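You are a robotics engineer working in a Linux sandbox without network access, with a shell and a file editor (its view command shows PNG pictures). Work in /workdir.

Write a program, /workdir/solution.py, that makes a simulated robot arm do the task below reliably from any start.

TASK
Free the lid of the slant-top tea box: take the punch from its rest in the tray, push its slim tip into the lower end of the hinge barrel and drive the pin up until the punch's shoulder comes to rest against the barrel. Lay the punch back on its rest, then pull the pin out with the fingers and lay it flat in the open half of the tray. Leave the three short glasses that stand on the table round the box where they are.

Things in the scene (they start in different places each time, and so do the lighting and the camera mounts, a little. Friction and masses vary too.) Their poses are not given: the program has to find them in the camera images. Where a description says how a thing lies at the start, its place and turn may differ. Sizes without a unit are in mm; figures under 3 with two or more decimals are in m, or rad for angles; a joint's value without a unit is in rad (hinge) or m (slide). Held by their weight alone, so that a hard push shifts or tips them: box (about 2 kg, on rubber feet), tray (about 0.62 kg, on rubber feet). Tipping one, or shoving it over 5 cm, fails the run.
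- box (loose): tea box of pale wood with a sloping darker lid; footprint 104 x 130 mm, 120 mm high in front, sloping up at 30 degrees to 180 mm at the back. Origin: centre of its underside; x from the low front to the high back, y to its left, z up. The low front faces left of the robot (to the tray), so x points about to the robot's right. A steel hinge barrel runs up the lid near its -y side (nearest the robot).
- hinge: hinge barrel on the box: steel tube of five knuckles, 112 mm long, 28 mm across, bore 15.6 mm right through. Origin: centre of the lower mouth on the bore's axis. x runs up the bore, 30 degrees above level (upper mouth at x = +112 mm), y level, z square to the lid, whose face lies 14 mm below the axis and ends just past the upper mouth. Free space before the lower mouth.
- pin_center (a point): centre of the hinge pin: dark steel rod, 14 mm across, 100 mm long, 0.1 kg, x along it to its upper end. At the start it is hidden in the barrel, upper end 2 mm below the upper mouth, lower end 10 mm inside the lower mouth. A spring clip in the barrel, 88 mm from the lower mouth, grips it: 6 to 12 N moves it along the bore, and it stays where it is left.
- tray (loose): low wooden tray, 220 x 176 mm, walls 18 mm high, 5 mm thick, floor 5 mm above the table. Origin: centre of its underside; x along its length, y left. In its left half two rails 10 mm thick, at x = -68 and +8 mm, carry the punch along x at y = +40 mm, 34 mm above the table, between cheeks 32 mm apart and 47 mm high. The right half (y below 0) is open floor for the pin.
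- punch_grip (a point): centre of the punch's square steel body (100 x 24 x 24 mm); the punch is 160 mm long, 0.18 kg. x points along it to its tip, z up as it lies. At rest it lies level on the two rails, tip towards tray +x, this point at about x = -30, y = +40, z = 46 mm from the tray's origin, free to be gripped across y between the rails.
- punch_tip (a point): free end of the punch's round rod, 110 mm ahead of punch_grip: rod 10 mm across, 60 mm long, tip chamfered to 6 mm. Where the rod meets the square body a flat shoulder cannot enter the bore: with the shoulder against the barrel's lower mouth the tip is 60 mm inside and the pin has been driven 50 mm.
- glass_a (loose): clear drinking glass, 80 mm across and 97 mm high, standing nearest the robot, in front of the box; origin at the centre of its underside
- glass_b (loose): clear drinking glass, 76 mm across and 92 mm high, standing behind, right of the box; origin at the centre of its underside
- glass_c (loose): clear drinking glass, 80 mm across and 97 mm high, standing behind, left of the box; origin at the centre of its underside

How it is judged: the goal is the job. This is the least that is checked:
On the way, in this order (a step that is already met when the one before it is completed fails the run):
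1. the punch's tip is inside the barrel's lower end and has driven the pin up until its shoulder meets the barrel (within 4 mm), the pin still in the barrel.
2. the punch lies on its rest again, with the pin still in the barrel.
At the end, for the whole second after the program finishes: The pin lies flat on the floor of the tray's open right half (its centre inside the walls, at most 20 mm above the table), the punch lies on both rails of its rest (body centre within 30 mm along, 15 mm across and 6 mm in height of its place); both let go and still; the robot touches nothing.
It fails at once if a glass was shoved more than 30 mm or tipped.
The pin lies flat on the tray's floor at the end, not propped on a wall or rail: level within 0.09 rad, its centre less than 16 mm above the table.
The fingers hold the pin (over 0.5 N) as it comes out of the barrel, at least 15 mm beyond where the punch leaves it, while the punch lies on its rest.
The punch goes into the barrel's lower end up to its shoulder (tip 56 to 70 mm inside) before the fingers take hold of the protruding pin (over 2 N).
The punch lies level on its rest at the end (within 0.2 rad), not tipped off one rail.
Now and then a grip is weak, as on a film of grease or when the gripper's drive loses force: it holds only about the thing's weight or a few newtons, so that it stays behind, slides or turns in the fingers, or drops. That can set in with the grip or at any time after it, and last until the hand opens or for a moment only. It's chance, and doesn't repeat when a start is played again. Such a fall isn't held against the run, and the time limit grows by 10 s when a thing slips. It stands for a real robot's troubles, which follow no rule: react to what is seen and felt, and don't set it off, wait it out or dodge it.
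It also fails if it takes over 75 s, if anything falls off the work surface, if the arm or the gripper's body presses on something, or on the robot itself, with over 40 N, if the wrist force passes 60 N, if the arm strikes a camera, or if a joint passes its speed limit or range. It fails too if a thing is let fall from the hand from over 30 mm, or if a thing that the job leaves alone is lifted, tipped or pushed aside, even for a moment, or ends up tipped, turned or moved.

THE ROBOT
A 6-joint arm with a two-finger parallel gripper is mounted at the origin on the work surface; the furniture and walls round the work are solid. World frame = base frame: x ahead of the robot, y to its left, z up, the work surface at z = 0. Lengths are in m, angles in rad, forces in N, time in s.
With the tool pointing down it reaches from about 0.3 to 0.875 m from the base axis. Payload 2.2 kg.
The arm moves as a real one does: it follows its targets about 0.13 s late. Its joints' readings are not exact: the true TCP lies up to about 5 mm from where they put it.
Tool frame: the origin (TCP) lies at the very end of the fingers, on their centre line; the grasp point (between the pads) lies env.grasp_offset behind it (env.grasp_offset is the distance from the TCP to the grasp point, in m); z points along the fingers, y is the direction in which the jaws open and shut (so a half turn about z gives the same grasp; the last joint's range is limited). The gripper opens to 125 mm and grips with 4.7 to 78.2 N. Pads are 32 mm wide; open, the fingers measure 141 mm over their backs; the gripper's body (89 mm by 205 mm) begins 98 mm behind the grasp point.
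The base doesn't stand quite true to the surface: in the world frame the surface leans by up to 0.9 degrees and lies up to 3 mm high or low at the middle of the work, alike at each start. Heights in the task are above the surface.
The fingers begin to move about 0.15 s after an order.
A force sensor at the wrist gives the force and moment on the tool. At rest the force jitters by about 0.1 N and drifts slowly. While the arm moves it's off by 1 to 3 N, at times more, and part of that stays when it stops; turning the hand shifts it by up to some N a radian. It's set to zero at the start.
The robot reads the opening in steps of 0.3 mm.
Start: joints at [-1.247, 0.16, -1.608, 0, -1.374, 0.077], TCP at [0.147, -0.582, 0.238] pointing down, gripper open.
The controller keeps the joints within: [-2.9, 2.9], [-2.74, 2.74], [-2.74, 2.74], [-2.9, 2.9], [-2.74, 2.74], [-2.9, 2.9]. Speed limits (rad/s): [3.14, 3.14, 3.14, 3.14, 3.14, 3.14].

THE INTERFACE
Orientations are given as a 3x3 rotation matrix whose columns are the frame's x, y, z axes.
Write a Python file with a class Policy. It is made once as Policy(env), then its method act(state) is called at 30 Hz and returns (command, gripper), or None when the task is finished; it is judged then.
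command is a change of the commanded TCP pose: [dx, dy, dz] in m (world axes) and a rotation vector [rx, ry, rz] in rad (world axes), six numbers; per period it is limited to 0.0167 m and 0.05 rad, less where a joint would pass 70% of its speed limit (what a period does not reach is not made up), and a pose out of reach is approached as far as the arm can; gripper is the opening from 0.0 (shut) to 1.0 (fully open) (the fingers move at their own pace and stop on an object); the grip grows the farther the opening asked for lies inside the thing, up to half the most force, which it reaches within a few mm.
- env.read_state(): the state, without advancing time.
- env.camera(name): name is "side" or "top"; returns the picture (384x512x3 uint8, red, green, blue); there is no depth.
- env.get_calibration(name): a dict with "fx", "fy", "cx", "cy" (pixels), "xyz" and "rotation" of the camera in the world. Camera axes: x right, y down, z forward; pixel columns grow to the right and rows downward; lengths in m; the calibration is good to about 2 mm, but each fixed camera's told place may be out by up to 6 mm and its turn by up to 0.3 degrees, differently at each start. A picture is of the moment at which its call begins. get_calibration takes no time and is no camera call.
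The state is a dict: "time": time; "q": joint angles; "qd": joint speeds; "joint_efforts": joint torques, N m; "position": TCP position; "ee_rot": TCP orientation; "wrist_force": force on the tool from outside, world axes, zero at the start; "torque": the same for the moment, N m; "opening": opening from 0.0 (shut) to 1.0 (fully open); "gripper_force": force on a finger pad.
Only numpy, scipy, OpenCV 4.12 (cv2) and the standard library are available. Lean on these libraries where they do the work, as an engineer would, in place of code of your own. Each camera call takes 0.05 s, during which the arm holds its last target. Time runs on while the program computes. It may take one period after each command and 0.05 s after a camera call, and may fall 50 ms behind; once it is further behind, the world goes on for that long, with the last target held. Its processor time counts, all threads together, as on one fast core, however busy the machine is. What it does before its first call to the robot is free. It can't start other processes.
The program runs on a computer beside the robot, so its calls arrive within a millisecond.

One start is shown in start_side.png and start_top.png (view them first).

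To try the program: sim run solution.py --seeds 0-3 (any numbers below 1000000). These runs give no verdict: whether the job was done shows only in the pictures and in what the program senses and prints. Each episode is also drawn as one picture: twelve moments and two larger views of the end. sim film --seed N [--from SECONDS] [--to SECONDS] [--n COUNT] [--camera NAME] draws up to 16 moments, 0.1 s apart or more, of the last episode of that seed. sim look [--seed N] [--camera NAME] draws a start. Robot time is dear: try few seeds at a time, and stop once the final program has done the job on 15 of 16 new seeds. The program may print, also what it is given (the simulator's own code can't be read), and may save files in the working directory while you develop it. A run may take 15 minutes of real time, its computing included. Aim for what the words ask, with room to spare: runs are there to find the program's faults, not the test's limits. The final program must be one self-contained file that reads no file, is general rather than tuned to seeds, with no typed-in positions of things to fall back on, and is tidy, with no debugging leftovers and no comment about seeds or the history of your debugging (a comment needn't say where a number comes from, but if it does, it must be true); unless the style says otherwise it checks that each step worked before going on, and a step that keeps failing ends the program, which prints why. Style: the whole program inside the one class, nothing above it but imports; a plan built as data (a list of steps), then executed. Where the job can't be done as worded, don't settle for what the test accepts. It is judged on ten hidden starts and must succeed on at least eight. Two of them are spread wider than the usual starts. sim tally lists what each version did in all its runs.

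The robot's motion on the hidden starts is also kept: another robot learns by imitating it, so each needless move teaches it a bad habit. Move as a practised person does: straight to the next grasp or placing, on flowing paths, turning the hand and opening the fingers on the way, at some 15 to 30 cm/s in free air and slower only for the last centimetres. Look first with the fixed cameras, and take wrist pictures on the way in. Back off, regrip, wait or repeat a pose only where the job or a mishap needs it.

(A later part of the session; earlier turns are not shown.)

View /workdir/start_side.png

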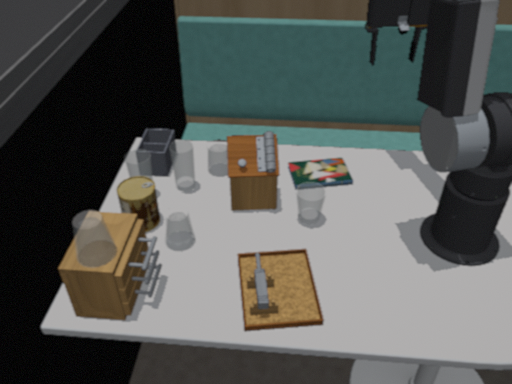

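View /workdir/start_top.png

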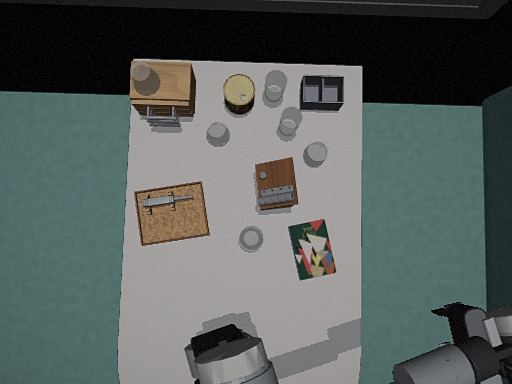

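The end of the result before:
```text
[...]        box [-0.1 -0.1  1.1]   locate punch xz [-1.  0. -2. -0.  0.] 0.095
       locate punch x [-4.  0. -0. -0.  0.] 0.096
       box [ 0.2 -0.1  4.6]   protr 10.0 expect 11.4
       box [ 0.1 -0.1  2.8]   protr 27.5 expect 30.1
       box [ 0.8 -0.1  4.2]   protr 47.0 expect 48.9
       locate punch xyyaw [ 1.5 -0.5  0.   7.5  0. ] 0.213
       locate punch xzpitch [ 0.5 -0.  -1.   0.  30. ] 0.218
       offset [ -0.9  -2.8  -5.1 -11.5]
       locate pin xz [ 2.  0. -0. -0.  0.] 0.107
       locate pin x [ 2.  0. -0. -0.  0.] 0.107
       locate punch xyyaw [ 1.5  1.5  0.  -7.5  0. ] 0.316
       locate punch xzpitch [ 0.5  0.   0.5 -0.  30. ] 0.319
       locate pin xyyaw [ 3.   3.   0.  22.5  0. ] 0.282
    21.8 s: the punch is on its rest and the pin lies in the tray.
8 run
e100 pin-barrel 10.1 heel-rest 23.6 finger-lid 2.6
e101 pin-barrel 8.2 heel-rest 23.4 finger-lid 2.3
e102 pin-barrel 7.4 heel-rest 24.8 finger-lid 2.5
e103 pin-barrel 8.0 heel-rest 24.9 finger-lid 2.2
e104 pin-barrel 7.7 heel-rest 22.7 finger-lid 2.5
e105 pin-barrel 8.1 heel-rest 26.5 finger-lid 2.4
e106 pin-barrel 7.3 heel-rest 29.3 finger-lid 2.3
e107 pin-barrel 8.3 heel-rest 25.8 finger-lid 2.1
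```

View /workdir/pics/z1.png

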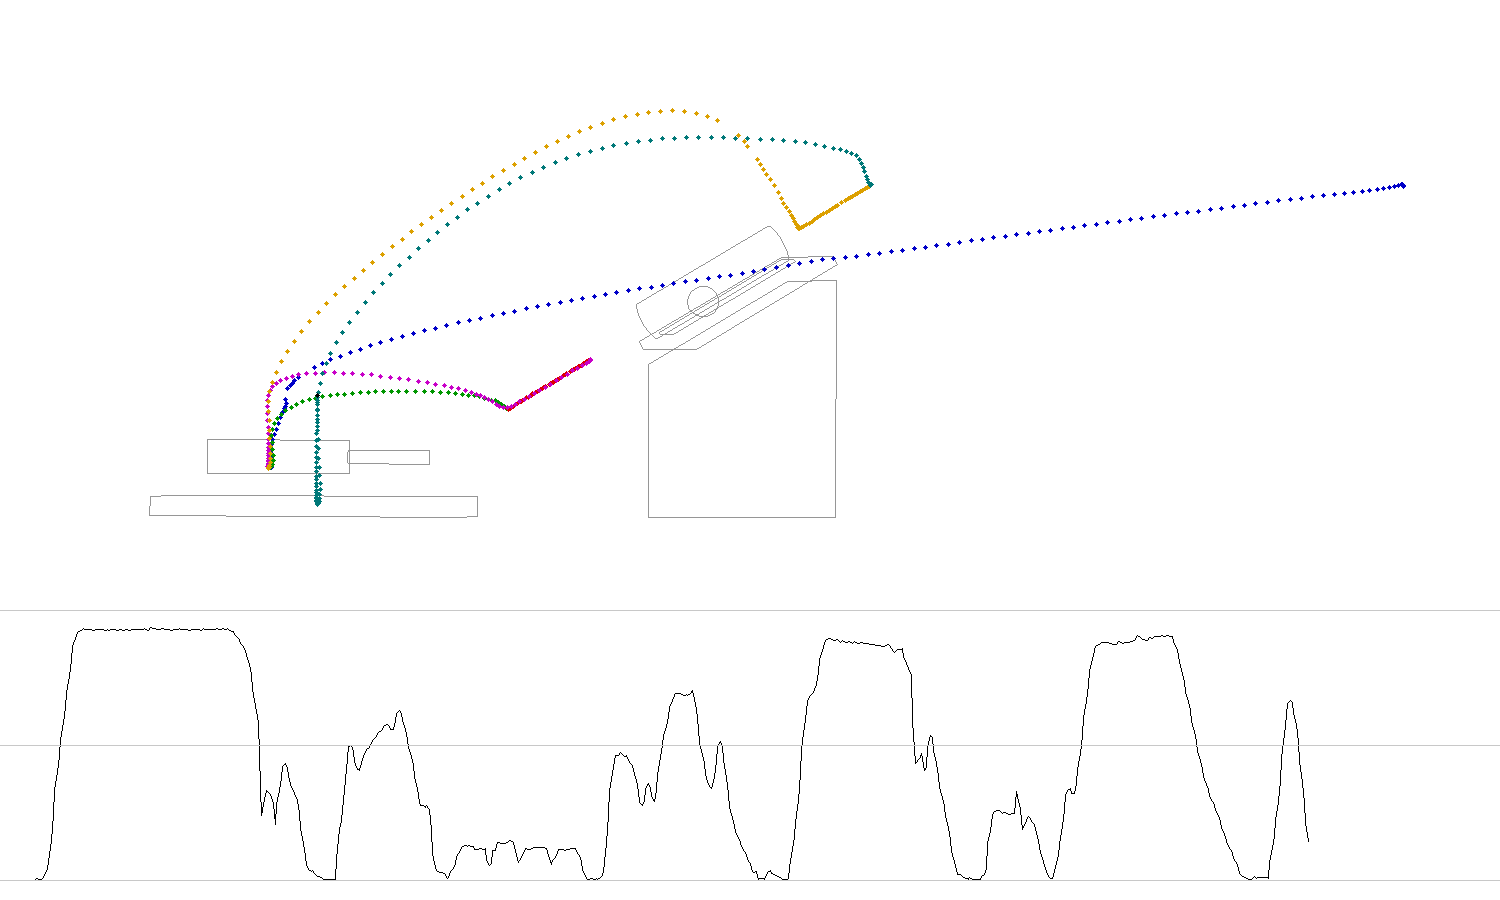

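```bash
cd /workdir && wc solution.py && sed -n 1,330p solution.py
```

```bash
cd /workdir && sed -n 331,700p solution.py
```

```bash
cd /workdir && sed -n '701,$p' solution.py; sim tally
```

```text
 1042  6095 53751 solution.py
import itertools
from collections import deque
from types import SimpleNamespace

import cv2
import numpy as np
from scipy.interpolate import BSpline
from scipy.ndimage import map_coordinates
from scipy.spatial.transform import Rotation


class Policy:
    """Drives the hinge pin of the tea box out with the punch and lays both in the tray.

    Poses are 4x4 matrices in the scene frame, the world as the two cameras agree on it. Before
    each fine move the hand is located in the same pictures, which cancels the errors of the
    camera mounts and of the joint readings. The hand frame is the tool frame with z reversed,
    so that it points up the fingers. Steps are generators that yield once a control period.
    """

    class Mishap(Exception):
        """A step did not work; the message says how."""

    CAMERAS = ("top", "side")
    PERIOD = 1 / 30
    TRIES = 4

    FAST, SLOW, PUSH = 0.28, 0.04, 0.035  # m/s
    ACCELERATION = 0.6
    TURN_RADIUS = 0.25  # a radian of turn counts as this much path
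    STROKE = 0.125
    FIRM = 37.0  # N on a pad; a sound grip gives half the gripper's most
    FLIP = np.diag([1.0, -1.0, -1.0])

    BARREL = 0.112
    PIN_DEPTH = 0.010  # the tip meets the pin this far into the bore
    PIN_SUNK = 0.002  # and the pin's upper end starts this far inside
    SHOULDER_DEPTH = 0.060
    STANDOFF = 0.009
    TIP = 0.110
    FLOOR = 0.005
    CRUISE = 0.245  # fingertips at this height clear the box

    # Sections along x as (from, to, half width, is square); `grip` is the TCP's usual place on it.
    PUNCH = SimpleNamespace(name="punch", width=0.024, weight=1.8, grip=(0.004, 0.0, -0.014),
                            sections=((-0.05, 0.05, 0.0115, True), (0.05, 0.109, 0.005, False)))
    PIN = SimpleNamespace(name="pin", width=0.014, weight=1.0, grip=(0.025, 0.0, -0.006),
                          sections=((-0.05, 0.05, 0.007, False),))

    def __init__(self, env):
        self.env = env
        # When a step fails, the plan is taken up again at the step named in `retry`.
        self.plan = [
            dict(name="survey the scene", do=self.survey, retry="survey the scene"),
            dict(name="take the punch", do=self.take_punch, retry="take the punch"),
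            dict(name="line up with the bore", do=self.line_up, retry="take the punch"),
            dict(name="drive the pin", do=self.drive_pin, retry="take the punch"),
            dict(name="lay the punch back", do=self.lay_punch, retry="lay the punch back"),
            dict(name="pull the pin", do=self.pull_pin, retry="pull the pin"),
            dict(name="lay the pin down", do=self.lay_pin, retry="lay the pin down"),
            dict(name="check the result", do=self.check_result, retry="lay the punch back"),
        ]
        # The lean of the surface and the hinge's place on the box were measured beforehand.
        self.table = self.pose(0, 0, -0.0045, pitch=-0.005, roll=0.004)
        self.hinge_on_box = self.pose(-0.0584, -0.0448, 0.1439, pitch=-np.pi / 6)
        self.rest_on_tray = self.pose(-0.030, 0.040, 0.046)
        self.bed_on_tray = self.pose(-0.010, -0.042, 0.012)
        self.linear_light = ((np.arange(256) / 255) ** 2.2).astype(np.float32)

        self.state = env.read_state()
        self.offset = np.zeros(4)  # the hand as seen less the hand as read: x, y, z, yaw
        self.offset_used = np.zeros(4)
        self.offset_at_tray = None
        self.home = self.hand()
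        self.target = self.hand()
        self.velocity = np.zeros(3)
        self.give = np.zeros(3)  # added to the target to yield to contact forces
        self.goals = deque([self.hand()] * 5, maxlen=5)
        self.recent = deque([self.state], maxlen=8)
        self.gap = self.STROKE

        self.held = None
        self.in_hand = np.eye(4)  # the held thing in the hand frame
        self.slipped = False
        self.punch = None  # where the punch lies, while that is known
        self.protrusion = -self.PIN_SUNK  # of the pin from the upper mouth, while that is known
        self.pin_out = False
        self.program = self.execute()

    # ------------------------------------------------------------------ running the plan

    def act(self, state):
        self.state = state
        self.recent.append(state)
        before = self.target[:3, 3].copy()
        try:
            next(self.program)
        except StopIteration:
            return None
        self.velocity = self.target[:3, 3] - before
        return self.command(), self.gap / self.STROKE

    def execute(self):
        names = [step["name"] for step in self.plan]
        failures = dict.fromkeys(names, 0)
        index = 0
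        while index < len(self.plan):
            step = self.plan[index]
            try:
                yield from step["do"]()
                index += 1
            except self.Mishap as mishap:
                failures[step["name"]] += 1
                print(f"{self.state['time']:.1f} s: could not {step['name']}: {mishap}")
                yield from self.brake()
                if failures[step["name"]] >= self.TRIES:
                    print(f"Giving up after {self.TRIES} tries to {step['name']}.")
                    return
                index = names.index(step["retry"])
        print(f"{self.state['time']:.1f} s: the punch is on its rest and the pin lies in the tray.")

    # ------------------------------------------------------------------ the steps

    def survey(self):
        self.calibration = {name: self.env.get_calibration(name) for name in self.CAMERAS}
        self.fit_scene(self.shoot(*self.CAMERAS))
        yield

    def take_punch(self):
        """Takes the punch from its rest; after a mishap it is first put back there."""
        if self.punch is None:
            yield from self.lay_punch()
        yield from self.pick(self.PUNCH, self.punch @ self.pose(*self.PUNCH.grip), self.punch)

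    def line_up(self):
        ready = self.hand_at_depth(-self.STANDOFF)
        path = [(self.raised(self.target, 0.05), 0.2), (self.porch(), self.FAST), (ready, 0.1)]
        yield from self.move(path, self.require_firm)
        yield from self.wait(0.1)
        shots = self.shoot(*self.CAMERAS)
        self.register_hand(shots)
        self.follow_box(self.refit_box(shots[0]))
        self.check_grip(shots)
        self.require_firm()

    def drive_pin(self):
        try:
            yield from self.push_to_shoulder()
        except self.Mishap:
            if self.held:  # back out, to be gripped anew on the rest
                self.slipped = True
                self.stop()
                yield from self.move([(self.hand_at_depth(-self.STANDOFF), 0.06)])
            raise

    def push_to_shoulder(self):
        axis, level = self.hinge[:3, :2].T
        fresh = self.protrusion < 0
        next_look = self.PIN_DEPTH + self.PIN_SUNK + self.protrusion + 0.012
        force, torque, drag = self.felt("wrist_force", 3), self.felt("torque", 3), 0.0

        def watch(_):
            nonlocal fresh, next_look, force, drag
            depth = self.tip_depth()
            if depth < self.SHOULDER_DEPTH - 0.003:
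                self.require_firm()
            # The moment shows a push on the tip with far less noise than the force does.
            push = (torque - self.state["torque"]) @ -level / 0.23
            if depth < -0.002:
                force = self.felt("wrist_force", 6)
            if depth < self.PIN_DEPTH - 0.005 and push > 2.2:
                raise self.Mishap("the tip met the barrel instead of the bore")
            if fresh and push > 1.5 and abs(depth - self.PIN_DEPTH) < 0.004:
                fresh = False  # meeting the pin tells the true depth
                self.in_hand = self.in_hand @ self.pose(self.PIN_DEPTH - depth)
                self.give += (depth - self.PIN_DEPTH) * axis
            self.yield_to(self.felt("wrist_force", 3) - force, axis)
            if next_look < depth < self.SHOULDER_DEPTH - 0.010:
                next_look = depth + 0.018
                self.check_drive()
            if push > 18:
                raise self.Mishap("the pin does not yield")
            if depth < self.SHOULDER_DEPTH - 0.010:
                drag += 0.15 * (push - drag)
                return False
            return drag > 2 and push > drag + 1.6 and depth < self.SHOULDER_DEPTH - 0.003

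        for _ in range(3):
            snagged = yield from self.move([(self.hand_at_depth(self.SHOULDER_DEPTH + 0.001), self.PUSH)], watch)
            if snagged:
                self.stop()
            yield from self.wait(0.15)
            lag = self.check_drive()
            if self.protrusion > self.SHOULDER_DEPTH - self.PIN_DEPTH - self.PIN_SUNK - 0.0035:
                return
            if snagged:  # the shoulder is too low and has met the lid's edge
                self.in_hand = self.in_hand @ self.pose(z=-0.0018)
                yield from self.move([(self.hand_at_depth(self.SHOULDER_DEPTH - 0.0095), self.SLOW)])
            else:
                self.in_hand = self.in_hand @ self.pose(-np.clip(lag - 0.0015, 0, 0.008))
        raise self.Mishap("the shoulder does not reach the barrel")

    def check_drive(self):
        """Checks that the pin moves with the hand and the box does not; returns the pin's lag."""
        shot, = self.shoot("top")
        box = self.refit_box(shot)
        if self.vector(np.linalg.inv(self.box) @ box)[0] > 0.006:
            raise self.Mishap("the box moves instead of the pin")
        self.protrusion = self.measure_protrusion([shot], box)
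        lag = self.tip_depth(shot.state) - self.PIN_DEPTH - self.PIN_SUNK - self.protrusion
        if lag > 0.009:
            self.in_hand = self.in_hand @ self.pose(-lag)
            raise self.Mishap("the punch slides in the fingers")
        return lag

    def lay_punch(self):
        """Brings the punch to its rest, from the hand or from wherever it fell, and lets go."""
        if self.held is None:
            lying = yield from self.find_punch()
            if self.on_rest(lying):
                self.punch = lying
                return
            yield from self.pick(self.PUNCH, self.choose_grasp(self.PUNCH, lying), lying)
        yield from self.place(self.rest)
        self.punch = self.see_on_rest(self.shoot(*self.CAMERAS))
        if self.punch is None:
            raise self.Mishap("the punch does not lie on its rest")

    def pull_pin(self):
        if self.pin_out:
            return
        if self.held:
            yield from self.release()
        if self.protrusion is None:
            yield from self.move([(self.target @ self.pose(z=0.05), self.FAST)])
            self.protrusion = self.measure_protrusion(self.shoot(*self.CAMERAS), self.box)
            if self.protrusion < 0.02:  # it came out and fell; the next step fetches it
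                self.pin_out = True
                return
        pin, self.protrusion = self.pin_in_barrel(self.protrusion, self.hinge), None
        grasp = self.pin_in_barrel(0.048, self.hinge) @ self.pose(*self.PIN.grip)
        yield from self.pick(self.PIN, grasp, pin)
        axis, tare = self.hinge[:3, 0], self.felt("wrist_force", 2)

        def inside(hand):
            """How much of the pin is still in the barrel."""
            return self.BARREL - (np.linalg.inv(self.hinge) @ hand @ self.in_hand @ self.pose(-0.05))[0, 3]

        def along(distance):
            return self.pose(*(distance * axis)) @ self.target

        def watch(_):
            load = self.felt("wrist_force", 3) - tare
            self.yield_to(load, axis)
            # While the barrel still holds the pin, it can be let go and gripped anew.
            return np.linalg.norm(load) > 20 or self.slipped and inside(self.hand()) > 0.014

        for _ in range(3):
            if (yield from self.move([(along(inside(self.target) + 0.009), 0.07)], watch)):
                self.stop()
                yield from self.move([(along(min(0.0, inside(self.target) - 0.02)), self.SLOW)])
                raise self.Mishap("the pin does not follow the fingers")
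            self.check_grip(self.shoot(*self.CAMERAS))
            if inside(self.target) < -0.003:
                self.pin_out = True
                return
        raise self.Mishap("the pin does not come out")

    def lay_pin(self):
        if self.held is None:
            lying = yield from self.search(self.PIN)
            if self.in_bed(lying):
                return
            yield from self.pick(self.PIN, self.choose_grasp(self.PIN, lying), lying)
        yield from self.place(self.bed)
        yield from self.move([(self.raised(self.target, 0.08), self.FAST)])

    def check_result(self):
        shots = self.shoot(*self.CAMERAS)
        self.punch = self.see_on_rest(shots)
        if self.punch is None:
            raise self.Mishap("the punch does not lie on its rest")
        covers = [v for v, _ in self.tray_parts(self.tray, self.punch)[1:]]
        before = self.bed
        for _ in range(10):
            pin, score = self.locate(self.PIN, shots, self.bed, covers, x=0.048, y=0.044, yaw=0.25)
            if score < 0.15 or not self.in_bed(pin):
                break
            if abs((np.linalg.inv(before) @ pin)[1, 3]) < (0.004 if before is self.bed else 0.0012):
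                return
            before = pin
            yield from self.wait(0.4)
            shots = self.shoot(*self.CAMERAS)
        raise self.Mishap("the pin does not lie still in the open half of the tray")

    # ------------------------------------------------------------------ picking and placing

    def pick(self, thing, grasp, lying):
        """Goes to the grasp, locating the hand on the way in, and closes the fingers."""
        shots, due = [], [("top", 0.07), ("side", 0.05)]

        def watch(left):
            if due and left < due[0][1]:
                shots.extend(self.shoot(due.pop(0)[0]))
                if not due:
                    self.register_hand(shots)
            return left < 0.03 and self.state["wrist_force"] @ grasp[:3, 2] > 7

        self.gap = thing.width + 0.024
        x, y, z, yaw, _, _ = self.vector(np.linalg.inv(grasp) @ self.target)
        if abs(x) < 0.03 and abs(y) < 0.008 and z < 0.03 and abs(yaw) < 0.2:  # already astride it
            path, due = [(grasp, 0.08)], []
        elif np.hypot(x, y) < 0.08 and z > 0.03 and abs(yaw) < 0.3:
            path = [(grasp @ self.pose(z=0.04), 0.15), (grasp, self.SLOW)]
        else:
            path = [(self.target @ self.pose(z=0.09), self.FAST)] if self.target[2, 3] < 0.15 else []
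            among_glasses = grasp[2, 3] < 0.1 and not self.support(grasp[:3, 3])
            above = grasp @ self.pose(z=0.2 if among_glasses else 0.1)
            path += self.route(path[0][0] if path else self.target, above)
            path += [(grasp @ self.pose(z=0.015), 0.12), (grasp, self.SLOW)]
        if (yield from self.move(path, watch)):
            self.stop(0.0015)
        self.gap = 0.0
        for _ in range(20):
            yield
            if self.state["gripper_force"] > self.FIRM or self.opening() < thing.width - 0.006:
                break
        if thing is self.PUNCH:
            self.punch = None
        if abs(self.opening() - thing.width) > 0.005:
```

```text
            self.gap = thing.width + 0.024
            yield from self.wait(0.4)
            raise self.Mishap(f"the fingers did not close on the {thing.name}")
        # The jaws centre the thing and turn it square to themselves.
        relative = np.linalg.inv(self.hand()) @ lying
        x, _, z = relative[:3, 3]
        ahead, _, up = relative[:3, 0] * (np.sign(relative[0, 0]) if thing is self.PIN else 1)
        self.in_hand = self.pose(x, 0, z, np.pi * (ahead < 0), -np.arcsin(up))
        self.held, self.slipped = thing, False
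        yield

    def place(self, spot):
        """Carries the held thing to the spot, sets it down by touch and lets go."""
        self.offset = self.offset_at_tray
        if self.slipped and self.held is self.PUNCH:
            height = (self.target - self.hand_for(spot))[2, 3]
            yield from self.carry(self.raised(self.hand_for(spot), np.clip(height, 0.0, 0.03)), 0.1)
            self.check_grip(self.shoot(*self.CAMERAS))
        down = self.hand_for(spot)
        tare = yield from self.carry(down, 0.025)

        def load():
            return self.state["wrist_force"] - tare

        def resists(_):
            self.yield_to(load(), spot[:3, 2])
            return load()[2] > 18

        height = (self.target - down)[2, 3]
        if height > 0.005:  # it has turned in the fingers and one end has landed: press it level
            if (yield from self.move([(self.raised(self.target, -height), 0.025)], resists)):
                self.stop()
        yield from self.wait(0.1)
        for _ in range(12):  # fingertips that press on the floor would stick and flick the thing
            if load()[2] < self.held.weight + 1.2:
                break
            self.target = self.raised(self.target, 0.0003)
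            yield
        yield from self.release()

    def hand_for(self, spot):
        """The hand pose that lays the held thing on the spot."""
        if self.held is self.PUNCH:  # the fingers must fit between the rails
            along = np.linalg.inv(self.in_hand)[0, 3]
            spot = spot @ self.pose(np.clip(np.clip(along, -0.012, 0.012) - along, -0.009, 0.009))
        return self.clear_of(spot @ np.linalg.inv(self.in_hand), self.FLOOR + 0.0013)

    def carry(self, end, speed):
        """Brings the hand down onto a pose unless it touches sooner; returns the force before that."""
        path = []
        if np.linalg.norm((end - self.target)[:2, 3]) > 0.03:
            path = self.way_out()
            start = path[-1][0] if path else self.target
            path += self.route(start, self.raised(end, 0.12 if start[2, 3] > 0.18 else 0.07))
            path += [(self.raised(end, 0.02), 0.1)]
        tare = self.felt("wrist_force", 8)

        def touches(left):
            nonlocal tare
            if left > 0.1:
                tare = self.felt("wrist_force", 8)
            return left < 0.1 and (self.state["wrist_force"] - tare)[2] > (5 if left < 0.01 else 7)

        if (yield from self.move(path + [(end, speed)], touches)):
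            self.stop()
        return tare

    def release(self):
        self.gap, self.held = self.held.width + 0.016, None
        yield from self.wait(0.3)

    def way_out(self):
        """The start of a carry: away from the barrel if the thing is at it, else up."""
        height, depth = self.target[2, 3], self.tip_depth()
        beside = abs((np.linalg.inv(self.hinge) @ self.target)[1, 3])
        if self.held is self.PUNCH and height > 0.05 and beside < 0.012 and depth > -0.015:
            out = [self.pose(*((stop - depth) * self.hinge[:3, 0])) @ self.target
                   for stop in (0.002, -0.012) if stop < depth]
            return [(pose, 0.13) for pose in out] + [(self.porch(), self.FAST)]
        if height > 0.08:
            return []
        among_glasses = height < 0.05 and not self.support(self.target[:3, 3])
        return [(self.raised(self.target, 0.22 if among_glasses else 0.1 - height), 0.2)]

    def route(self, start, end):
        """Waypoints from start to end that pass over the box if it is in the way."""
        shares = np.linspace(0, 1, 41)
        line = self.vector(start) + shares[:, None] * (self.vector(end) - self.vector(start))
        x, y, _ = np.abs(self.apply(np.linalg.inv(self.box), line[:, :3])).T
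        over = (x < 0.11) & (y < 0.13) & (line[:, 2] < self.CRUISE)
        vias = line[over]
        if len(vias):
            far = np.linalg.norm(vias[-1, :2] - vias[0, :2]) > 0.08
            vias = vias[[0, -1] if far else [0]]
            vias[:, 2] = self.CRUISE + (0.02 if far else 0.03)
        return [(self.pose(*via), self.FAST) for via in vias] + [(end, self.FAST)]

    def choose_grasp(self, thing, lying):
        """The most upright grasp on a fallen thing that keeps the hand off the box and the tray."""
        parts = self.hand_parts(dict(opening=(thing.width + 0.024) / self.STROKE))
        shares = np.linspace(0, 1, 7)[:, None, None]
        hand = np.vstack([(shares * part[:len(part) // 2] + (1 - shares) * part[len(part) // 2:]).reshape(-1, 3)
                          for part in parts] + [self.cuboid((-0.03, 0.03), np.linspace(-0.1, 0.1, 9), (0.115, 0.17))])
        solids = [(self.box, (0, 0, 0.1), (0.066, 0.078, 0.115))]
        solids += [(self.tray, (x, 0, 0.01), (0.005, 0.09, 0.01)) for x in (-0.1075, 0.1075)]
        solids += [(self.tray, (0, y, 0.01), (0.112, 0.005, 0.01)) for y in (-0.0855, 0.0855)]
        solids += [(self.tray, (x, 0.04, 0.025), (0.008, 0.038, 0.025)) for x in (-0.068, 0.008)]
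        if thing is self.PIN:
            solids.append((self.rest, (0.03, 0, 0), (0.083, 0.015, 0.015)))
        support = self.support(lying[:3, 3])
        leans = (0, -0.25, 0.25, -0.5, 0.5)
        best = (np.inf, None)
        for turn, shift, pitch, roll in itertools.product((0, np.pi), (0, -0.016, 0.016, -0.032, 0.032), leans,
                                                          leans if thing is self.PIN else leans[:1]):
            grasp = lying @ self.pose(shift, 0, 0, turn, pitch, roll) @ self.pose(z=thing.grip[2])
            grasp = self.clear_of(grasp, support + 0.002)
            x, y, _, yaw, _, _ = self.vector(grasp)
            if abs(np.arctan2(y, x) - yaw) > 2.6:  # the last joint's range
                continue
            cost = 10 * abs(shift) + abs(pitch) + abs(roll) + (0.3 if yaw > 0 else 0)
            for frame, centre, half in solids:
                inside = np.min(half - np.abs(self.apply(np.linalg.inv(frame) @ grasp, hand) - centre), axis=1)
                cost += 400 * max(inside.max(), 0)
            if cost < best[0]:
                best = (cost, grasp)
        return best[1]

    def clear_of(self, hand, height):
        """The hand pose, raised if need be to keep the fingertips this high above the table."""
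        tips = self.cuboid((-0.016, 0.016), (-0.02, 0.02), [0])
        lowest = self.apply(np.linalg.inv(self.table) @ hand, tips)[:, 2].min()
        return self.raised(hand, max(0.0, height - lowest))

    def support(self, points):
        """The height of the floor under the points: the tray's or the table's."""
        inside = np.abs(self.apply(np.linalg.inv(self.tray), points)[..., :2]) < [0.105, 0.083]
        return self.FLOOR * inside.all(axis=-1)

    def porch(self):
        """Where the hand passes between the tray and the bore, the punch's heel clear of the rest."""
        return self.raised(self.hand_at_depth(-0.035), 0.028)

    def hand_at_depth(self, depth):
        """The hand pose that puts the tip this far in, a little high for the shoulder to clear the lid."""
        return self.hinge @ self.pose(depth - self.TIP, 0, 0.0006) @ np.linalg.inv(self.in_hand)

    def tip_depth(self, state=None):
        return (np.linalg.inv(self.hinge) @ self.hand(state) @ self.in_hand @ self.pose(self.TIP))[0, 3]

    def pin_in_barrel(self, protrusion, hinge):
        return hinge @ self.pose(self.BARREL + protrusion - 0.05)

    def on_rest(self, punch):
        x, y, z, yaw, pitch, _ = np.abs(self.vector(np.linalg.inv(self.rest) @ punch))
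        return x < 0.014 and y < 0.007 and z < 0.005 and yaw < 0.12 and pitch < 0.08

    def in_bed(self, pin):
        ends = self.apply(np.linalg.inv(self.tray) @ pin, np.array([[-0.05, 0, 0], [0.05, 0, 0]]))
        return bool(np.all((np.abs(ends - [0, -0.042, 0.012]) < [0.107, 0.042, 0.004])))

    # ------------------------------------------------------------------ moving

    def command(self):
        """The change of the goal, plus a slow trim of the tracking error while it moves slowly."""
        self.offset_used += np.clip(self.offset - self.offset_used, -0.0015, 0.0015)
        goal = self.target @ self.pose(yaw=-self.offset_used[3])
        goal[:3, 3] += self.give - self.offset_used[:3]
        step = self.difference(goal, self.goals[-1])
        if np.linalg.norm(self.difference(goal, self.goals[0])) < 0.009:
            step += 0.08 * self.difference(self.goals[1], self.hand(offset=np.zeros(4)))
        self.goals.append(goal)
        return step

    def move(self, waypoints, watch=None):
        """Follows a rounded path along (pose, speed) waypoints to the last of them.

        `watch` is given the distance left each period; the move ends, returning True, when it
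        returns true.
        """
        self.target[:3, 3] += self.give
        self.give = np.zeros(3)
        scale = np.r_[1, 1, 1, [self.TURN_RADIUS] * 3]
        points = np.array([self.vector(p) * scale for p in [self.target] + [p for p, _ in waypoints]])
        count = len(waypoints)
        u = np.linspace(-0.5, count + 0.5, 60 * (count + 1))
        curve = BSpline(np.arange(count + 6) - 2.5, np.vstack([points[0], points, points[-1]]), 2)(u)
        steps = np.linalg.norm(np.diff(curve, axis=0), axis=1) + 1e-9
        heading = np.diff(curve, axis=0) / steps[:, None]
        bend = np.linalg.norm(np.diff(heading, axis=0), axis=1) / steps[1:] + 1e-9
        speed = np.interp(u, np.arange(count) + 1, [v for _, v in waypoints])
        speed[1:-1] = np.minimum(speed[1:-1], np.sqrt(1.5 * self.ACCELERATION / bend))
        speed[[0, -1]] = 0
        arc = np.r_[0, np.cumsum(steps)]
        reach = speed[:, None] ** 2 + 2 * self.ACCELERATION * np.abs(arc[:, None] - arc)
        speed = np.sqrt(reach.min(axis=0))
        clock = np.r_[0, np.cumsum(2 * steps / (speed[:-1] + speed[1:]))]
        times = np.arange(-3 * self.PERIOD, clock[-1] + 4 * self.PERIOD, self.PERIOD)
        for along in np.convolve(np.interp(times, clock, arc), np.full(4, 0.25), "valid")[1:]:
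            self.target = self.pose(*np.array([np.interp(along, arc, c) for c in curve.T]) / scale)
            yield
            self.check_hold()
            if watch and watch(arc[-1] - along):
                return True
        return False

    def wait(self, seconds):
        for _ in range(round(seconds / self.PERIOD)):
            yield
            self.check_hold()

    def brake(self):
        while np.linalg.norm(self.velocity) > 0.001:
            self.target[:3, 3] += 0.7 * self.velocity
            yield

    def stop(self, lift=0.0):
        """Holds the hand where it is, or a little higher, rather than where it was heading."""
        self.target[:3, 3] = self.hand()[:3, 3] - self.give + [0, 0, lift]
        self.velocity = np.zeros(3)

    def yield_to(self, load, axis):
        """Gives way to the part of the load that is square to the axis."""
        across = load - (load @ axis) * axis
        size = np.linalg.norm(across)
        if size > 1.2:
            self.give += across / size * min(0.0001 * (size - 1.2), 0.0008)

    def check_hold(self):
        """Notes a dip in the pads' force, the sign of a slip, and raises if the thing is gone."""
        if not self.held:
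            return
        if self.opening() < self.held.width - 0.006:
            thing, self.held = self.held, None
            self.gap = thing.width + 0.024
            raise self.Mishap(f"the {thing.name} has left the fingers")
        if all(state["gripper_force"] < self.FIRM for state in list(self.recent)[-3:]):
            self.slipped = True

    def require_firm(self, _=None):
        if self.slipped:
            raise self.Mishap(f"the {self.held.name} slips in the fingers")

    def hand(self, state=None, offset=None):
        state = state or self.state
        offset = self.offset if offset is None else offset
        hand = np.eye(4)
        hand[:3, :3] = state["ee_rot"] @ self.FLIP
        hand[:3, 3] = state["position"] + offset[:3]
        return hand @ self.pose(yaw=offset[3])

    def opening(self, state=None):
        return (state or self.state)["opening"] * self.STROKE

    def felt(self, key, samples):
        return np.mean([state[key] for state in list(self.recent)[-samples:]], axis=0)

    # ------------------------------------------------------------------ seeing the box, tray and hand

    def shoot(self, *names):
        return [SimpleNamespace(name=name, state=self.env.read_state(), image=self.env.camera(name),
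                                slopes={}, masks={}, carried=np.eye(4)) for name in names]

    def box_parts(self, box):
        """Convex parts as (vertices, is wood); later ones hide earlier ones."""
        hinge = box @ self.hinge_on_box
        body = self.cuboid((-0.0515, 0.0515), (-0.064, 0.064), (0.004, 0.143))
        body[1::2, 2] += body[1::2, 0] * np.tan(np.pi / 6)
        lid = self.cuboid((-0.0064, 0.115), (-0.0233, 0.113), (-0.0198, -0.0133))
        leaf = self.cuboid((0.004, 0.1083), (0, 0.033), (-0.0133, -0.0113))
        knob = np.vstack([self.rod([0.0111 * np.sin(a)], 0.0111 * np.cos(a), 16)
                          for a in np.linspace(-1.4, 1.4, 9)]) + [0.0246, 0.0745, 0.0016]
        return [(self.apply(box, body), True), (self.apply(hinge, lid), True),
                (self.apply(hinge, leaf), False), (self.apply(hinge, knob), False),
                (self.apply(hinge, self.rod([0, self.BARREL], 0.0141)), False)]

    def tray_parts(self, tray, punch):
        return [(self.apply(tray, self.cuboid((-0.11, 0.11), (-0.088, 0.088), (0.004, 0.018))), True),
                (self.apply(punch, self.cuboid((-0.05, 0.05), (-0.012, 0.012), (-0.012, 0.012))), False),
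                (self.apply(punch, self.rod([0.05, 0.108], 0.005)), False)]

    def hand_parts(self, state):
        """The black body and the two fingers, in the hand frame."""
        corner = self.rod([0], 0.0224)[:, 1:]
        ring = corner + np.sign(corner) * [0.005, 0.0792]
        parts = [np.vstack([np.c_[ring, np.full(len(ring), z)] for z in (0.1315, 0.222)])]
        inner = self.opening(state) / 2
        for side in (-1, 1):
            parts.append(np.vstack([
                self.cuboid((-0.0162, 0.0162), (side * inner, side * (inner + 0.0079)), [0.0015]),
                self.cuboid((-0.012, 0.012), (side * inner, side * (inner + 0.0133)), [0.102])]))
        return parts

    def wood_maps(self, shot):
        """Two pictures in which wood is high and greys are nil.

        The first ignores shade and suits a rough fit; the second is linear in the light, so that
        blur does not shift its edges.
        """
        red, _, blue = cv2.split(cv2.LUT(shot.image, self.linear_light) / self.white[shot.name])
        return (self.smooth(np.clip((red - blue) / (red + blue + 0.02), 0, 0.45), shot.name),
                self.smooth(np.maximum(red - blue, -0.05), shot.name))

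    def fit_scene(self, shots):
        """Fits box, tray and punch to both pictures, together with the errors of the camera mounts."""
        self.white = {}
        for shot in shots:
            pixels = shot.image[96:288:2, 128:384:2].reshape(-1, 3)
            grey = (np.ptp(pixels, axis=1) < 0.15 * pixels.max(axis=1)) & (pixels.max(axis=1) > 90)
            self.white[shot.name] = np.median(self.linear_light[pixels[grey]], axis=0)
        rough, fine = zip(*(self.wood_maps(shot) for shot in shots))
        start = np.r_[self.spot(rough[0], self.box_parts(np.eye(4)), 0.16),
                      self.spot(rough[0], self.tray_parts(np.eye(4), self.rest_on_tray), 0.018),
                      np.zeros(15)]

        def poses(x):
            box, tray = (self.table @ self.pose(*x[i:i + 2], 0, x[i + 2]) for i in (0, 3))
            return box, tray, tray @ self.rest_on_tray @ self.pose(*x[6:8], 0, x[8])

        def cameras(x):
            return {name: dict(told, xyz=told["xyz"] + e[:3],
                               rotation=cv2.Rodrigues(e[3:])[0] @ told["rotation"])
                    for (name, told), e in zip(self.calibration.items(), x[9:].reshape(2, 6))}

        box_model, tray_model = self.box_parts(np.eye(4)), self.tray_parts(np.eye(4), np.eye(4))
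        model = box_model + tray_model
        owner = np.repeat([0] * len(box_model) + [1, 2, 2], [len(v) for v, _ in model])
        local = np.vstack([v for v, _ in model])

        def pixels(x):
            frames = np.array(poses(x))[owner]
            points = np.einsum("nij,nj->ni", frames[:, :3, :3], local) + frames[:, :3, 3]
            return [self.project(camera, points) for camera in cameras(x).values()]

        x = start
        for reach in (7, 6, 4, 3, 3, 2, 1.5, 1.5):
            woods = rough if reach > 2 else fine
            edges = [self.find_edges(wood, uv, model, reach, 0.01) for wood, uv in zip(woods, pixels(x))]
            if reach < 3:  # the tray's walls are too dark to show where they end below
                foot = (owner == 1) & (local[:, 2] < 0.01)
                edges = [e[~foot[e["a"]] & ~foot[e["b"]]] for e in edges]
            punch_spread = np.array([0.005, 0.003, 0.05]) * (1 if reach < 4 else 0.01)
            spread = np.r_[[1] * 6, punch_spread, ([0.003] * 3 + [0.0025] * 3) * 2]
            x, errors = self.improve(pixels, edges, x, start, spread, reach)
        if len(errors) < 300 or np.median(np.abs(errors)) > 0.45:
            raise self.Mishap("the box and the tray are not recognised")
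        self.cameras = cameras(x)
        box, self.tray, self.punch = poses(x)
        self.set_box(box)
        self.rest, self.bed = self.tray @ self.rest_on_tray, self.tray @ self.bed_on_tray
        self.backdrop, self.first_look = {}, self.features(shots[0].image, 1.0)
        for shot in shots:
            empty = 1 - self.mask(shot.name, [v for v, _ in self.tray_parts(self.tray, self.punch)[1:]], 3)
            self.backdrop[shot.name] = {blur: self.gradients(shot.image, blur) * empty[..., None]
                                        for blur in (0.8, 1.5)}

    def set_box(self, box):
        self.box, self.hinge = box, box @ self.hinge_on_box

    def follow_box(self, box):
        if not self.near(box @ self.hinge_on_box, self.hinge, 0.0015):
            self.set_box(box)

    def spot(self, wood, parts, height):
        """Rough x, y and yaw of a thing: its plan view matched to the rectified top picture."""
        cell, half = 0.004, 36
        xs, ys = np.arange(0.1, 1.0, cell), np.arange(-0.6, 0.6, cell)
        grid = np.stack([*np.meshgrid(xs, ys), np.full((len(ys), len(xs)), height)], axis=-1)
        uv = self.project(self.calibration["top"], grid).astype(np.float32)
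        plan = np.where(cv2.remap(wood, uv, None, cv2.INTER_LINEAR) > 0.22, 1, -1).astype(np.float32)
        best = (-np.inf,)
```

```text
        for yaw in np.radians(np.arange(-144, -35, 6)):
            template = np.zeros((2 * half + 1,) * 2, np.float32)
            hulls = [(cv2.convexHull(np.round(self.apply(self.pose(yaw=yaw), v)[:, :2] / cell + half)
                                     .astype(np.int32)), is_wood) for v, is_wood in parts]
            cv2.polylines(template, [hull for hull, _ in hulls], True, -1, 9)
            for hull, is_wood in hulls:
                cv2.fillConvexPoly(template, hull, 1 if is_wood else -2)
            _, score, _, (i, j) = cv2.minMaxLoc(cv2.matchTemplate(plan, template, cv2.TM_CCORR))
            best = max(best, (score / np.abs(template).sum(), xs[i + half], ys[j + half], yaw))
        return best[1:]

    def refit_box(self, shot):
        (rough, fine), model = self.wood_maps(shot), self.box_parts(np.eye(4))
        local = np.vstack([v for v, _ in model])
        hidden = self.hand_mask(shot)

        def pixels(x):
            return [self.project(self.cameras[shot.name], self.apply(self.box @ self.pose(*x[:2], 0, x[2]), local))]

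        x = np.zeros(3)
        for reach in (5, 3, 1.5):
            edges = self.find_edges(rough if reach > 2 else fine, pixels(x)[0], model, reach, 0.01)
            edges = edges[self.sample(hidden, edges["at"]) < 0.5]
            x, _ = self.improve(pixels, [edges], x, np.zeros(3), np.array([0.01, 0.01, 0.05]), reach)
        return self.box @ self.pose(*x[:2], 0, x[2])

    def register_hand(self, shots):
        """Updates the offset between the hand as seen and as read, from its black outline."""
        views = []
        for shot in shots:
            parts = self.hand_parts(shot.state)
            light = cv2.LUT(cv2.cvtColor(shot.image, cv2.COLOR_RGB2GRAY), self.linear_light)
            views.append((shot, [(v, True) for v in parts], np.vstack(parts), self.smooth(light, shot.name)))

        def pixels(x):
            return [self.project(self.cameras[shot.name], self.apply(self.hand(shot.state, x), local))
                    for shot, _, local, _ in views]

        first = not self.offset.any()
        spread = np.array([0.008, 0.008, 0.008, 0.03] if first else [0.0015, 0.0015, 0.0015, 0.008])
        x = self.offset
        for reach in (6, 4, 2.5, 1.5, 1.5) if first else (2.5, 1.5, 1.5):
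            found = []
            for (shot, model, local, light), uv in zip(views, pixels(x)):
                edges = self.find_edges(-light, uv, model, reach, 0.008)
                point = local[edges["a"]] + edges["t"][:, None] * (local[edges["b"]] - local[edges["a"]])
                inside, outside = (self.sample(light, edges["at"] + s * edges["normal"]) for s in (-1.5, 1.5))
                carriage = (edges["a"] < len(model[0][0])) & \
                           (np.abs(point[:, 1]) < self.opening(shot.state) / 2 + 0.04)
                black = 1.6 * np.percentile(inside, 25) + 0.025 if len(inside) else 0
                found.append(edges[(inside < black) & (outside > 1.6 * inside) & (point[:, 2] < 0.212) & ~carriage])
            x, _ = self.improve(pixels, found, x, self.offset, spread, reach)
        self.offset = x
        if first:
            self.offset_at_tray = x

    def find_edges(self, picture, uv, model, reach, strength):
        """Samples the outline of the model's marked parts and finds where the picture falls off near it."""
        first = np.cumsum([0] + [len(v) for v, _ in model])
        hulls = [start + cv2.convexHull(uv[start:end].astype(np.float32), returnPoints=False)[:, 0]
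                 for start, end in zip(first, first[1:])]
        rows = []
        for hull, (_, marked) in zip(hulls, model):
            following = np.roll(hull, -1)
            lengths = np.linalg.norm(uv[following] - uv[hull], axis=1)
            arc = np.r_[0, np.cumsum(lengths)]
            along = np.arange(0.75, arc[-1], 1.5)
            side = np.searchsorted(arc, along) - 1
            normal = (uv[following] - uv[hull])[side, ::-1] * [1, -1] / lengths[side, None]
            rows.append((hull[side], following[side], (along - arc[side]) / lengths[side],
                         normal if marked else -normal))
        a, b, t, normal = (np.concatenate(column) for column in zip(*rows))
        at = uv[a] + t[:, None] * (uv[b] - uv[a])

        probes = at + np.array([-1.5, -0.1, 0.1, 1.5])[:, None, None] * normal
        on_marked = np.zeros(probes.shape[:2], bool)
        for hull, (_, marked) in zip(hulls, model):
            inward = (uv[np.roll(hull, -1)] - uv[hull])[:, ::-1] * [-1, 1]
            on_marked[(probes @ inward.T >= np.sum(uv[hull] * inward, axis=1)).all(axis=-1)] = marked
        visible = on_marked[:2].all(axis=0) & ~on_marked[2:].any(axis=0)

        shifts = np.arange(-reach - 0.75, reach + 0.76, 0.25)
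        line = (at[:, None] + shifts[:, None] * normal[:, None]).astype(np.float32)
        profile = cv2.remap(picture, line, None, cv2.INTER_CUBIC)
        fall = profile[:, :-4] - profile[:, 4:]
        peak = np.argmax(fall[:, 1:-1], axis=1) + 1
        left, top, right = (fall[np.arange(len(peak)), peak + k] for k in (-1, 0, 1))
        shift = shifts[peak + 2] + 0.125 * (left - right) / np.minimum(left - 2 * top + right, -1e-9)
        edges = np.zeros(len(a), [("a", int), ("b", int), ("t", float), ("at", float, 2), ("normal", float, 2)])
        edges["a"], edges["b"], edges["t"] = a, b, t
        edges["at"], edges["normal"] = at + shift[:, None] * normal, normal
        return edges[visible & (top >= np.maximum(left, right)) & (top > strength)]

    @staticmethod
    def improve(pixels, edges, x, prior, spread, reach):
        """One robust Gauss-Newton step that lays the projected model onto the edges found."""
        def residuals(y):
            return np.concatenate([
                np.sum((uv[e["a"]] + e["t"][:, None] * (uv[e["b"]] - uv[e["a"]]) - e["at"]) * e["normal"], axis=1)
                for uv, e in zip(pixels(y), edges)])

        errors = residuals(x)
        jacobian = np.stack([(residuals(x + d) - errors) / 1e-5 for d in 1e-5 * np.eye(len(x))], axis=1)
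        step = np.zeros(len(x))
        for _ in range(4):
            weighted = jacobian.T / (1 + (3 * (errors + jacobian @ step) / reach) ** 2)
            step = -np.linalg.solve(weighted @ jacobian + np.diag(spread ** -2.0),
                                    weighted @ errors + (x - prior) / spread ** 2)
        return x + step, errors + jacobian @ step

    # ------------------------------------------------------------------ seeing the punch and the pin

    def check_grip(self, shots):
        """Looks for the held thing in the fingers and, if it has clearly moved, notes where to."""
        hand = self.hand(shots[0].state)
        for shot in shots:  # the hand may have moved between the pictures
            shot.carried = self.hand(shot.state) @ np.linalg.inv(hand)
        covers = [self.box_parts(self.box)[-1][0]]
        guess, pivot = hand @ self.in_hand, np.linalg.inv(self.in_hand)[0, 3]
        _, best = self.locate(self.held, shots, guess, covers, pivot, x=0.003, z=0.002)
        doubts = [dict(x=0.036), dict(x=0.036, z=0.008, pitch=0.56)]
        for spans in doubts if self.slipped and self.held is self.PUNCH else doubts[:1]:
            pose, score = self.locate(self.held, shots, guess, covers, pivot, **spans)
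            if score > best + (0.03 if "pitch" in spans or not self.slipped else 0.005):
                self.in_hand, self.slipped, best = np.linalg.inv(hand) @ pose, True, score

    def measure_protrusion(self, shots, box):
        lengths = np.arange(-self.PIN_SUNK, 0.100, 0.0005)
        poses = np.array([self.pin_in_barrel(length, box @ self.hinge_on_box) for length in lengths])
        return lengths[np.argmax(self.match(self.PIN, poses, shots, 0.8, [self.box_parts(box)[-1][0]]))]

    def see_on_rest(self, shots):
        """The punch's pose if it lies on both rails, else None."""
        punch, score = self.locate(self.PUNCH, shots, self.rest, x=0.032, y=0.005, yaw=0.06)
        _, askew = self.locate(self.PUNCH, shots, punch, x=0.008, z=0.012, pitch=0.32)
        return punch if score > max(0.1, askew - 0.04) and self.on_rest(punch) else None

    def find_punch(self):
        """Finds the punch after it left the fingers: on its rest, hanging in the bore or fallen."""
        yield from self.wait(0.3)
        shots = self.shoot(*self.CAMERAS)
        punch = self.see_on_rest(shots)
        if punch is None:
            punch = yield from self.search(self.PUNCH)
        return punch

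    def search(self, thing):
        """Takes the arm out of view and finds the thing among what has changed since the start."""
        if not self.near(self.target, self.home, 0.01):
            up = self.raised(self.target, max(0.03, 0.2 - self.target[2, 3]))
            yield from self.move([(up, self.FAST)] + self.route(up, self.home))
            yield from self.wait(0.2)
        before = None
        for _ in range(8):
            pose, score = self.scan(thing, self.shoot(*self.CAMERAS))
            if score < 0.1:
                raise self.Mishap(f"the {thing.name} is nowhere to be seen")
            if thing is self.PUNCH or before is not None and self.near(pose, before, 0.003):
                return pose
            before = pose
            yield
        raise self.Mishap(f"the {thing.name} keeps rolling")

    def scan(self, thing, shots):
        """The best pose of the thing at the places where the top picture has changed, and its score."""
        camera, covers = self.cameras["top"], [v for v, _ in self.box_parts(self.box)]
        if thing is self.PIN:
            covers += [v for v, _ in self.tray_parts(self.tray, self.punch)[1:]]
        change = np.linalg.norm(self.features(shots[0].image, 1.0) - self.first_look, axis=-1)
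        change = cv2.blur(np.minimum(change, 0.2), (5, 5)) * (1 - self.mask("top", covers, 0))
        v, u = 2 * np.array(np.nonzero(change[::2, ::2] > 0.06))
        rays = np.c_[(u - camera["cx"]) / camera["fx"], (v - camera["cy"]) / camera["fy"], np.ones(len(u))] \
            @ camera["rotation"].T
        places = camera["xyz"] + rays * (thing.width / 2 - camera["xyz"][2]) / rays[:, 2:]
        reachable = (np.abs(np.hypot(*places[:, :2].T) - 0.58) < 0.3) & (np.abs(places[:, 1]) < 0.45) \
            & (places[:, 0] > 0.2)
        places = places[reachable][np.argsort(-change[v, u][reachable])[:500]]
        found = [(None, -1.0)]
        if thing is self.PUNCH:
            hanging = self.hinge @ self.pose(0.036 - self.TIP)
            found.append(self.locate(thing, shots, hanging, covers[-1:], 0.075, x=0.024, y=0.004, pitch=0.32))
        yaws = np.arange(-np.pi, np.pi if thing is self.PUNCH else 0, 0.13)
        trials = np.array([(*place, yaw, 0) for place in places for yaw in yaws]).reshape(-1, 5)
        scores = np.concatenate([np.zeros(0)] + [self.match(thing, self.poses(trials[i:i + 5000]), shots[:1], 1.5, covers)
                                                 for i in range(0, len(trials), 5000)])
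        for _ in range(3 if len(trials) else 0):
            x, y, _, yaw, _ = trials[np.argmax(scores)]
            scores[(np.hypot(*(trials[:, :2] - [x, y]).T) < 0.012) & (np.cos(trials[:, 3] - yaw) > 0.9)] = -1
            flat = self.pose(x, y, 0, yaw)
            flat[2, 3] = self.apply(self.table, flat[:3, 3])[2] + self.support(flat[:3, 3]) + thing.width / 2
            flat, score = self.locate(thing, shots, flat, covers, x=0.016, y=0.008, yaw=0.13)
            propped, gain = self.locate(thing, shots, self.raised(flat, 0.016), covers,
                                        x=0.012, y=0.004, z=0.02, yaw=0.06, pitch=0.4)
            found += [(flat, score), (propped, gain - 0.03)]
        return max(found, key=lambda item: item[1])

    def locate(self, thing, shots, guess, covers=(), pivot=0.0, **spans):
        """The best matching pose, and its score, within the spans (x, y, z, yaw, pitch) of the guess.

        The turns are about the point of the thing's axis at `pivot`.
        """
        span = np.array([spans.get(key, 0.0) for key in ("x", "y", "z", "yaw", "pitch")])
        step = np.array([0.004, 0.004, 0.004, 0.06, 0.08])
        frame, back = guess @ self.pose(pivot), self.pose(-pivot)
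        best = np.zeros(5)
        axes = [s * np.arange(-n, n + 1) for n, s in zip(np.floor(span / step + 1e-6), step)]
        for blur in (1.5, 0.8, 0.8, 0.8):
            trials = np.clip(best + np.array(list(itertools.product(*axes))), -span, span)
            scores = self.match(thing, frame @ self.poses(trials) @ back, shots, blur, covers)
            best = trials[np.argmax(scores)]
            step = step / 2
            axes = [(0, -s, s) if limit else (0,) for limit, s in zip(span, step)]
        return frame @ self.pose(*best) @ back, scores.max()

    def match(self, thing, poses, shots, blur, covers=()):
        """Scores poses by how much of the thing's outline lies on edges that were not there at the start."""
        rows = []
        for x0, x1, half, square in thing.sections:
            rows += [(x, side, 0, half, square) for x in np.arange(x0 + 0.005, x1, 0.01) for side in (-1, 1)]
            if x0 == thing.sections[0][0]:
                rows += [(x0, side, -1, half, square) for side in (-0.6, -0.2, 0.2, 0.6)]
            sides = (-0.7, 0.7) if square else (-0.45, -0.15, 0.15, 0.45)
            rows += [(x1, side, 1, half, square) for side in sides]
        x, across, along, half, square = np.array(rows, np.float32).T

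        total = np.zeros(len(poses))
        for shot in shots:
            camera = self.cameras[shot.name]
            seen = shot.carried @ poses
            frames = (camera["rotation"].T @ seen[:, :3, :3]).astype(np.float32)
            centres = ((seen[:, :3, 3] - camera["xyz"]) @ camera["rotation"]).astype(np.float32)
            sideways = self.unit(np.cross(centres, frames[:, :, 0]))
            lengthways = self.unit(np.cross(sideways, centres))
            points = centres[:, None] + x[:, None] * frames[:, None, :, 0]
            for direction, share in ((sideways, across), (lengthways, along)):
                lean = np.abs(np.einsum("ni,nij->nj", direction, frames[:, :, 1:]))
                extent = np.where(square, lean.sum(axis=1)[:, None], np.linalg.norm(lean, axis=1)[:, None])
                points += (share * half * extent)[..., None] * direction[:, None]
            uv = points[..., :2] / points[..., 2:] * np.float32([camera["fx"], camera["fy"]]) \
                + np.float32([camera["cx"], camera["cy"]])
            normal = np.where(along[:, None] == 0, self.unit(sideways[:, None, :2]),
                              self.unit(lengthways[:, None, :2]))

            if blur not in shot.slopes:
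                shot.slopes[blur] = self.gradients(shot.image, blur)
            now, before = (cv2.remap(g, uv, None, cv2.INTER_LINEAR)
                           for g in (shot.slopes[blur], self.backdrop[shot.name][blur]))
            now, before = (g[..., :2] * normal[..., :1] + g[..., 2:] * normal[..., 1:] for g in (now, before))
            edge = np.sqrt(np.minimum(np.sum(now ** 2, axis=-1), np.sum((now - before) ** 2, axis=-1)))
            hidden = cv2.remap(self.hand_mask(shot, covers), uv, None, cv2.INTER_LINEAR)
            total += np.mean((1 - hidden) * (edge / (edge + 0.05) - 0.35), axis=1)
        return total / len(shots)

    @staticmethod
    def features(image, blur):
        """Log brightness and log warmth, in which a shadow does not alter the size of an edge."""
        logs = cv2.log(cv2.GaussianBlur(image.astype(np.float32), (0, 0), blur) + 15)
        return cv2.transform(logs, np.float32([[1 / 3, 1 / 3, 1 / 3], [0.8, 0, -0.8]]))

    def gradients(self, image, blur):
        features = self.features(image, blur)
        return cv2.merge([cv2.Sobel(features, -1, *order, scale=(blur + 0.4) / 9.6) for order in ((1, 0), (0, 1))])

    def hand_mask(self, shot, covers=()):
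        """Where the hand, or one of the covers, hides things in the picture."""
        key = tuple(v.tobytes() for v in covers)
        if key not in shot.masks:
            bracket = self.cuboid((-0.06, -0.02), (-0.013, 0.013), (0.112, 0.154))
            parts = [self.apply(self.hand(shot.state), v) for v in self.hand_parts(shot.state) + [bracket]]
            shot.masks[key] = self.mask(shot.name, parts + list(covers), 1)
        return shot.masks[key]

    def mask(self, name, parts, margin):
        picture = np.zeros((384, 512), np.float32)
        for vertices in parts:
            hull = cv2.convexHull(np.round(16 * self.project(self.cameras[name], vertices)).astype(np.int32))
            cv2.fillConvexPoly(picture, hull, 1, shift=4)
        return cv2.dilate(picture, cv2.getStructuringElement(cv2.MORPH_ELLIPSE, (2 * margin + 1,) * 2))

    # ------------------------------------------------------------------ geometry

    @classmethod
    def pose(cls, x=0.0, y=0.0, z=0.0, yaw=0.0, pitch=0.0, roll=0.0):
        (cy, cp, cr), (sy, sp, sr) = np.cos([yaw, pitch, roll]), np.sin([yaw, pitch, roll])
        return np.array([[cy * cp, cy * sp * sr - sy * cr, cy * sp * cr + sy * sr, x],
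                         [sy * cp, sy * sp * sr + cy * cr, sy * sp * cr - cy * sr, y],
                         [-sp, cp * sr, cp * cr, z],
                         [0, 0, 0, 1]])

    @staticmethod
    def poses(rows):
        """Poses from rows of x, y, z, yaw and pitch."""
        result = np.tile(np.eye(4), (len(rows), 1, 1))
        result[:, :3, :3] = Rotation.from_euler("ZY", rows[:, 3:]).as_matrix()
        result[:, :3, 3] = rows[:, :3]
        return result

    @staticmethod
    def vector(pose):
        return np.r_[pose[:3, 3], Rotation.from_matrix(pose[:3, :3]).as_euler("ZYX")]

    @staticmethod
    def difference(a, b):
        return np.r_[a[:3, 3] - b[:3, 3], Rotation.from_matrix(a[:3, :3] @ b[:3, :3].T).as_rotvec()]

    @classmethod
    def raised(cls, pose, height):
        return cls.pose(z=height) @ pose

    @staticmethod
    def near(a, b, distance):
        return np.linalg.norm(a[:3, 3] - b[:3, 3]) < distance

    @staticmethod
    def apply(pose, points):
        return points @ pose[:3, :3].T + pose[:3, 3]

    @staticmethod
    def unit(vectors):
        return vectors / np.linalg.norm(vectors, axis=-1, keepdims=True)

    @staticmethod
    def cuboid(xs, ys, zs):
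        return np.array(list(itertools.product(xs, ys, zs)), float)

    @staticmethod
    def rod(xs, radius, facets=24):
        angles = (np.arange(facets) + 0.5) * 2 * np.pi / facets
        return np.vstack([np.c_[np.full(facets, x), radius * np.cos(angles), radius * np.sin(angles)] for x in xs])

    @staticmethod
    def project(camera, points):
        local = (points - camera["xyz"]) @ camera["rotation"]
        return local[..., :2] / local[..., 2:] * [camera["fx"], camera["fy"]] + [camera["cx"], camera["cy"]]

    @staticmethod
    def sample(picture, uv):
        return map_coordinates(picture, uv.T[::-1], order=1)

    @staticmethod
    def smooth(picture, name):
        return cv2.GaussianBlur(picture, (0, 0), 0.7 if name == "top" else 0.4)
version 1, dev/grab.py: 2 runs, on seeds 0-1; peak wrist force 0 N, highest fall 0 mm, largest shift of a thing to be left alone 0 mm
version 2, dev/grab.py: 24 runs, on seeds 0-23; peak wrist force 0 N, highest fall 0 mm, largest shift of a thing to be left alone 0 mm
version 3, dev/_run.py: 2 runs, on seeds 0-1; peak wrist force 6 N, highest fall 0 mm, largest shift of a thing to be left alone 0 mm
version 4, dev/_run.py: 4 runs, on seeds 0-3; peak wrist force 46 N, highest fall 2 mm, largest shift of a thing to be left alone 0 mm
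version 5, dev/_run.py: 4 runs, on seeds 4-7; peak wrist force 31 N, highest fall 2 mm, largest shift of a thing to be left alone 0 mm
version 6, dev/_run.py: 6 runs, on seeds 4-9; peak wrist force 29 N, highest fall 12 mm, largest shift of a thing to be left alone 0 mm
version 7, dev/_run.py: 6 runs, on seeds 10-15; peak wrist force 41 N, highest fall 339 mm, largest shift of a thing to be left alone 0 mm
version 8, dev/_run.py: 8 runs, on seeds 100-107; peak wrist force 8 N, highest fall 1 mm, largest shift of a thing to be left alone 0 mm
The program as it stands hasn't run.
```

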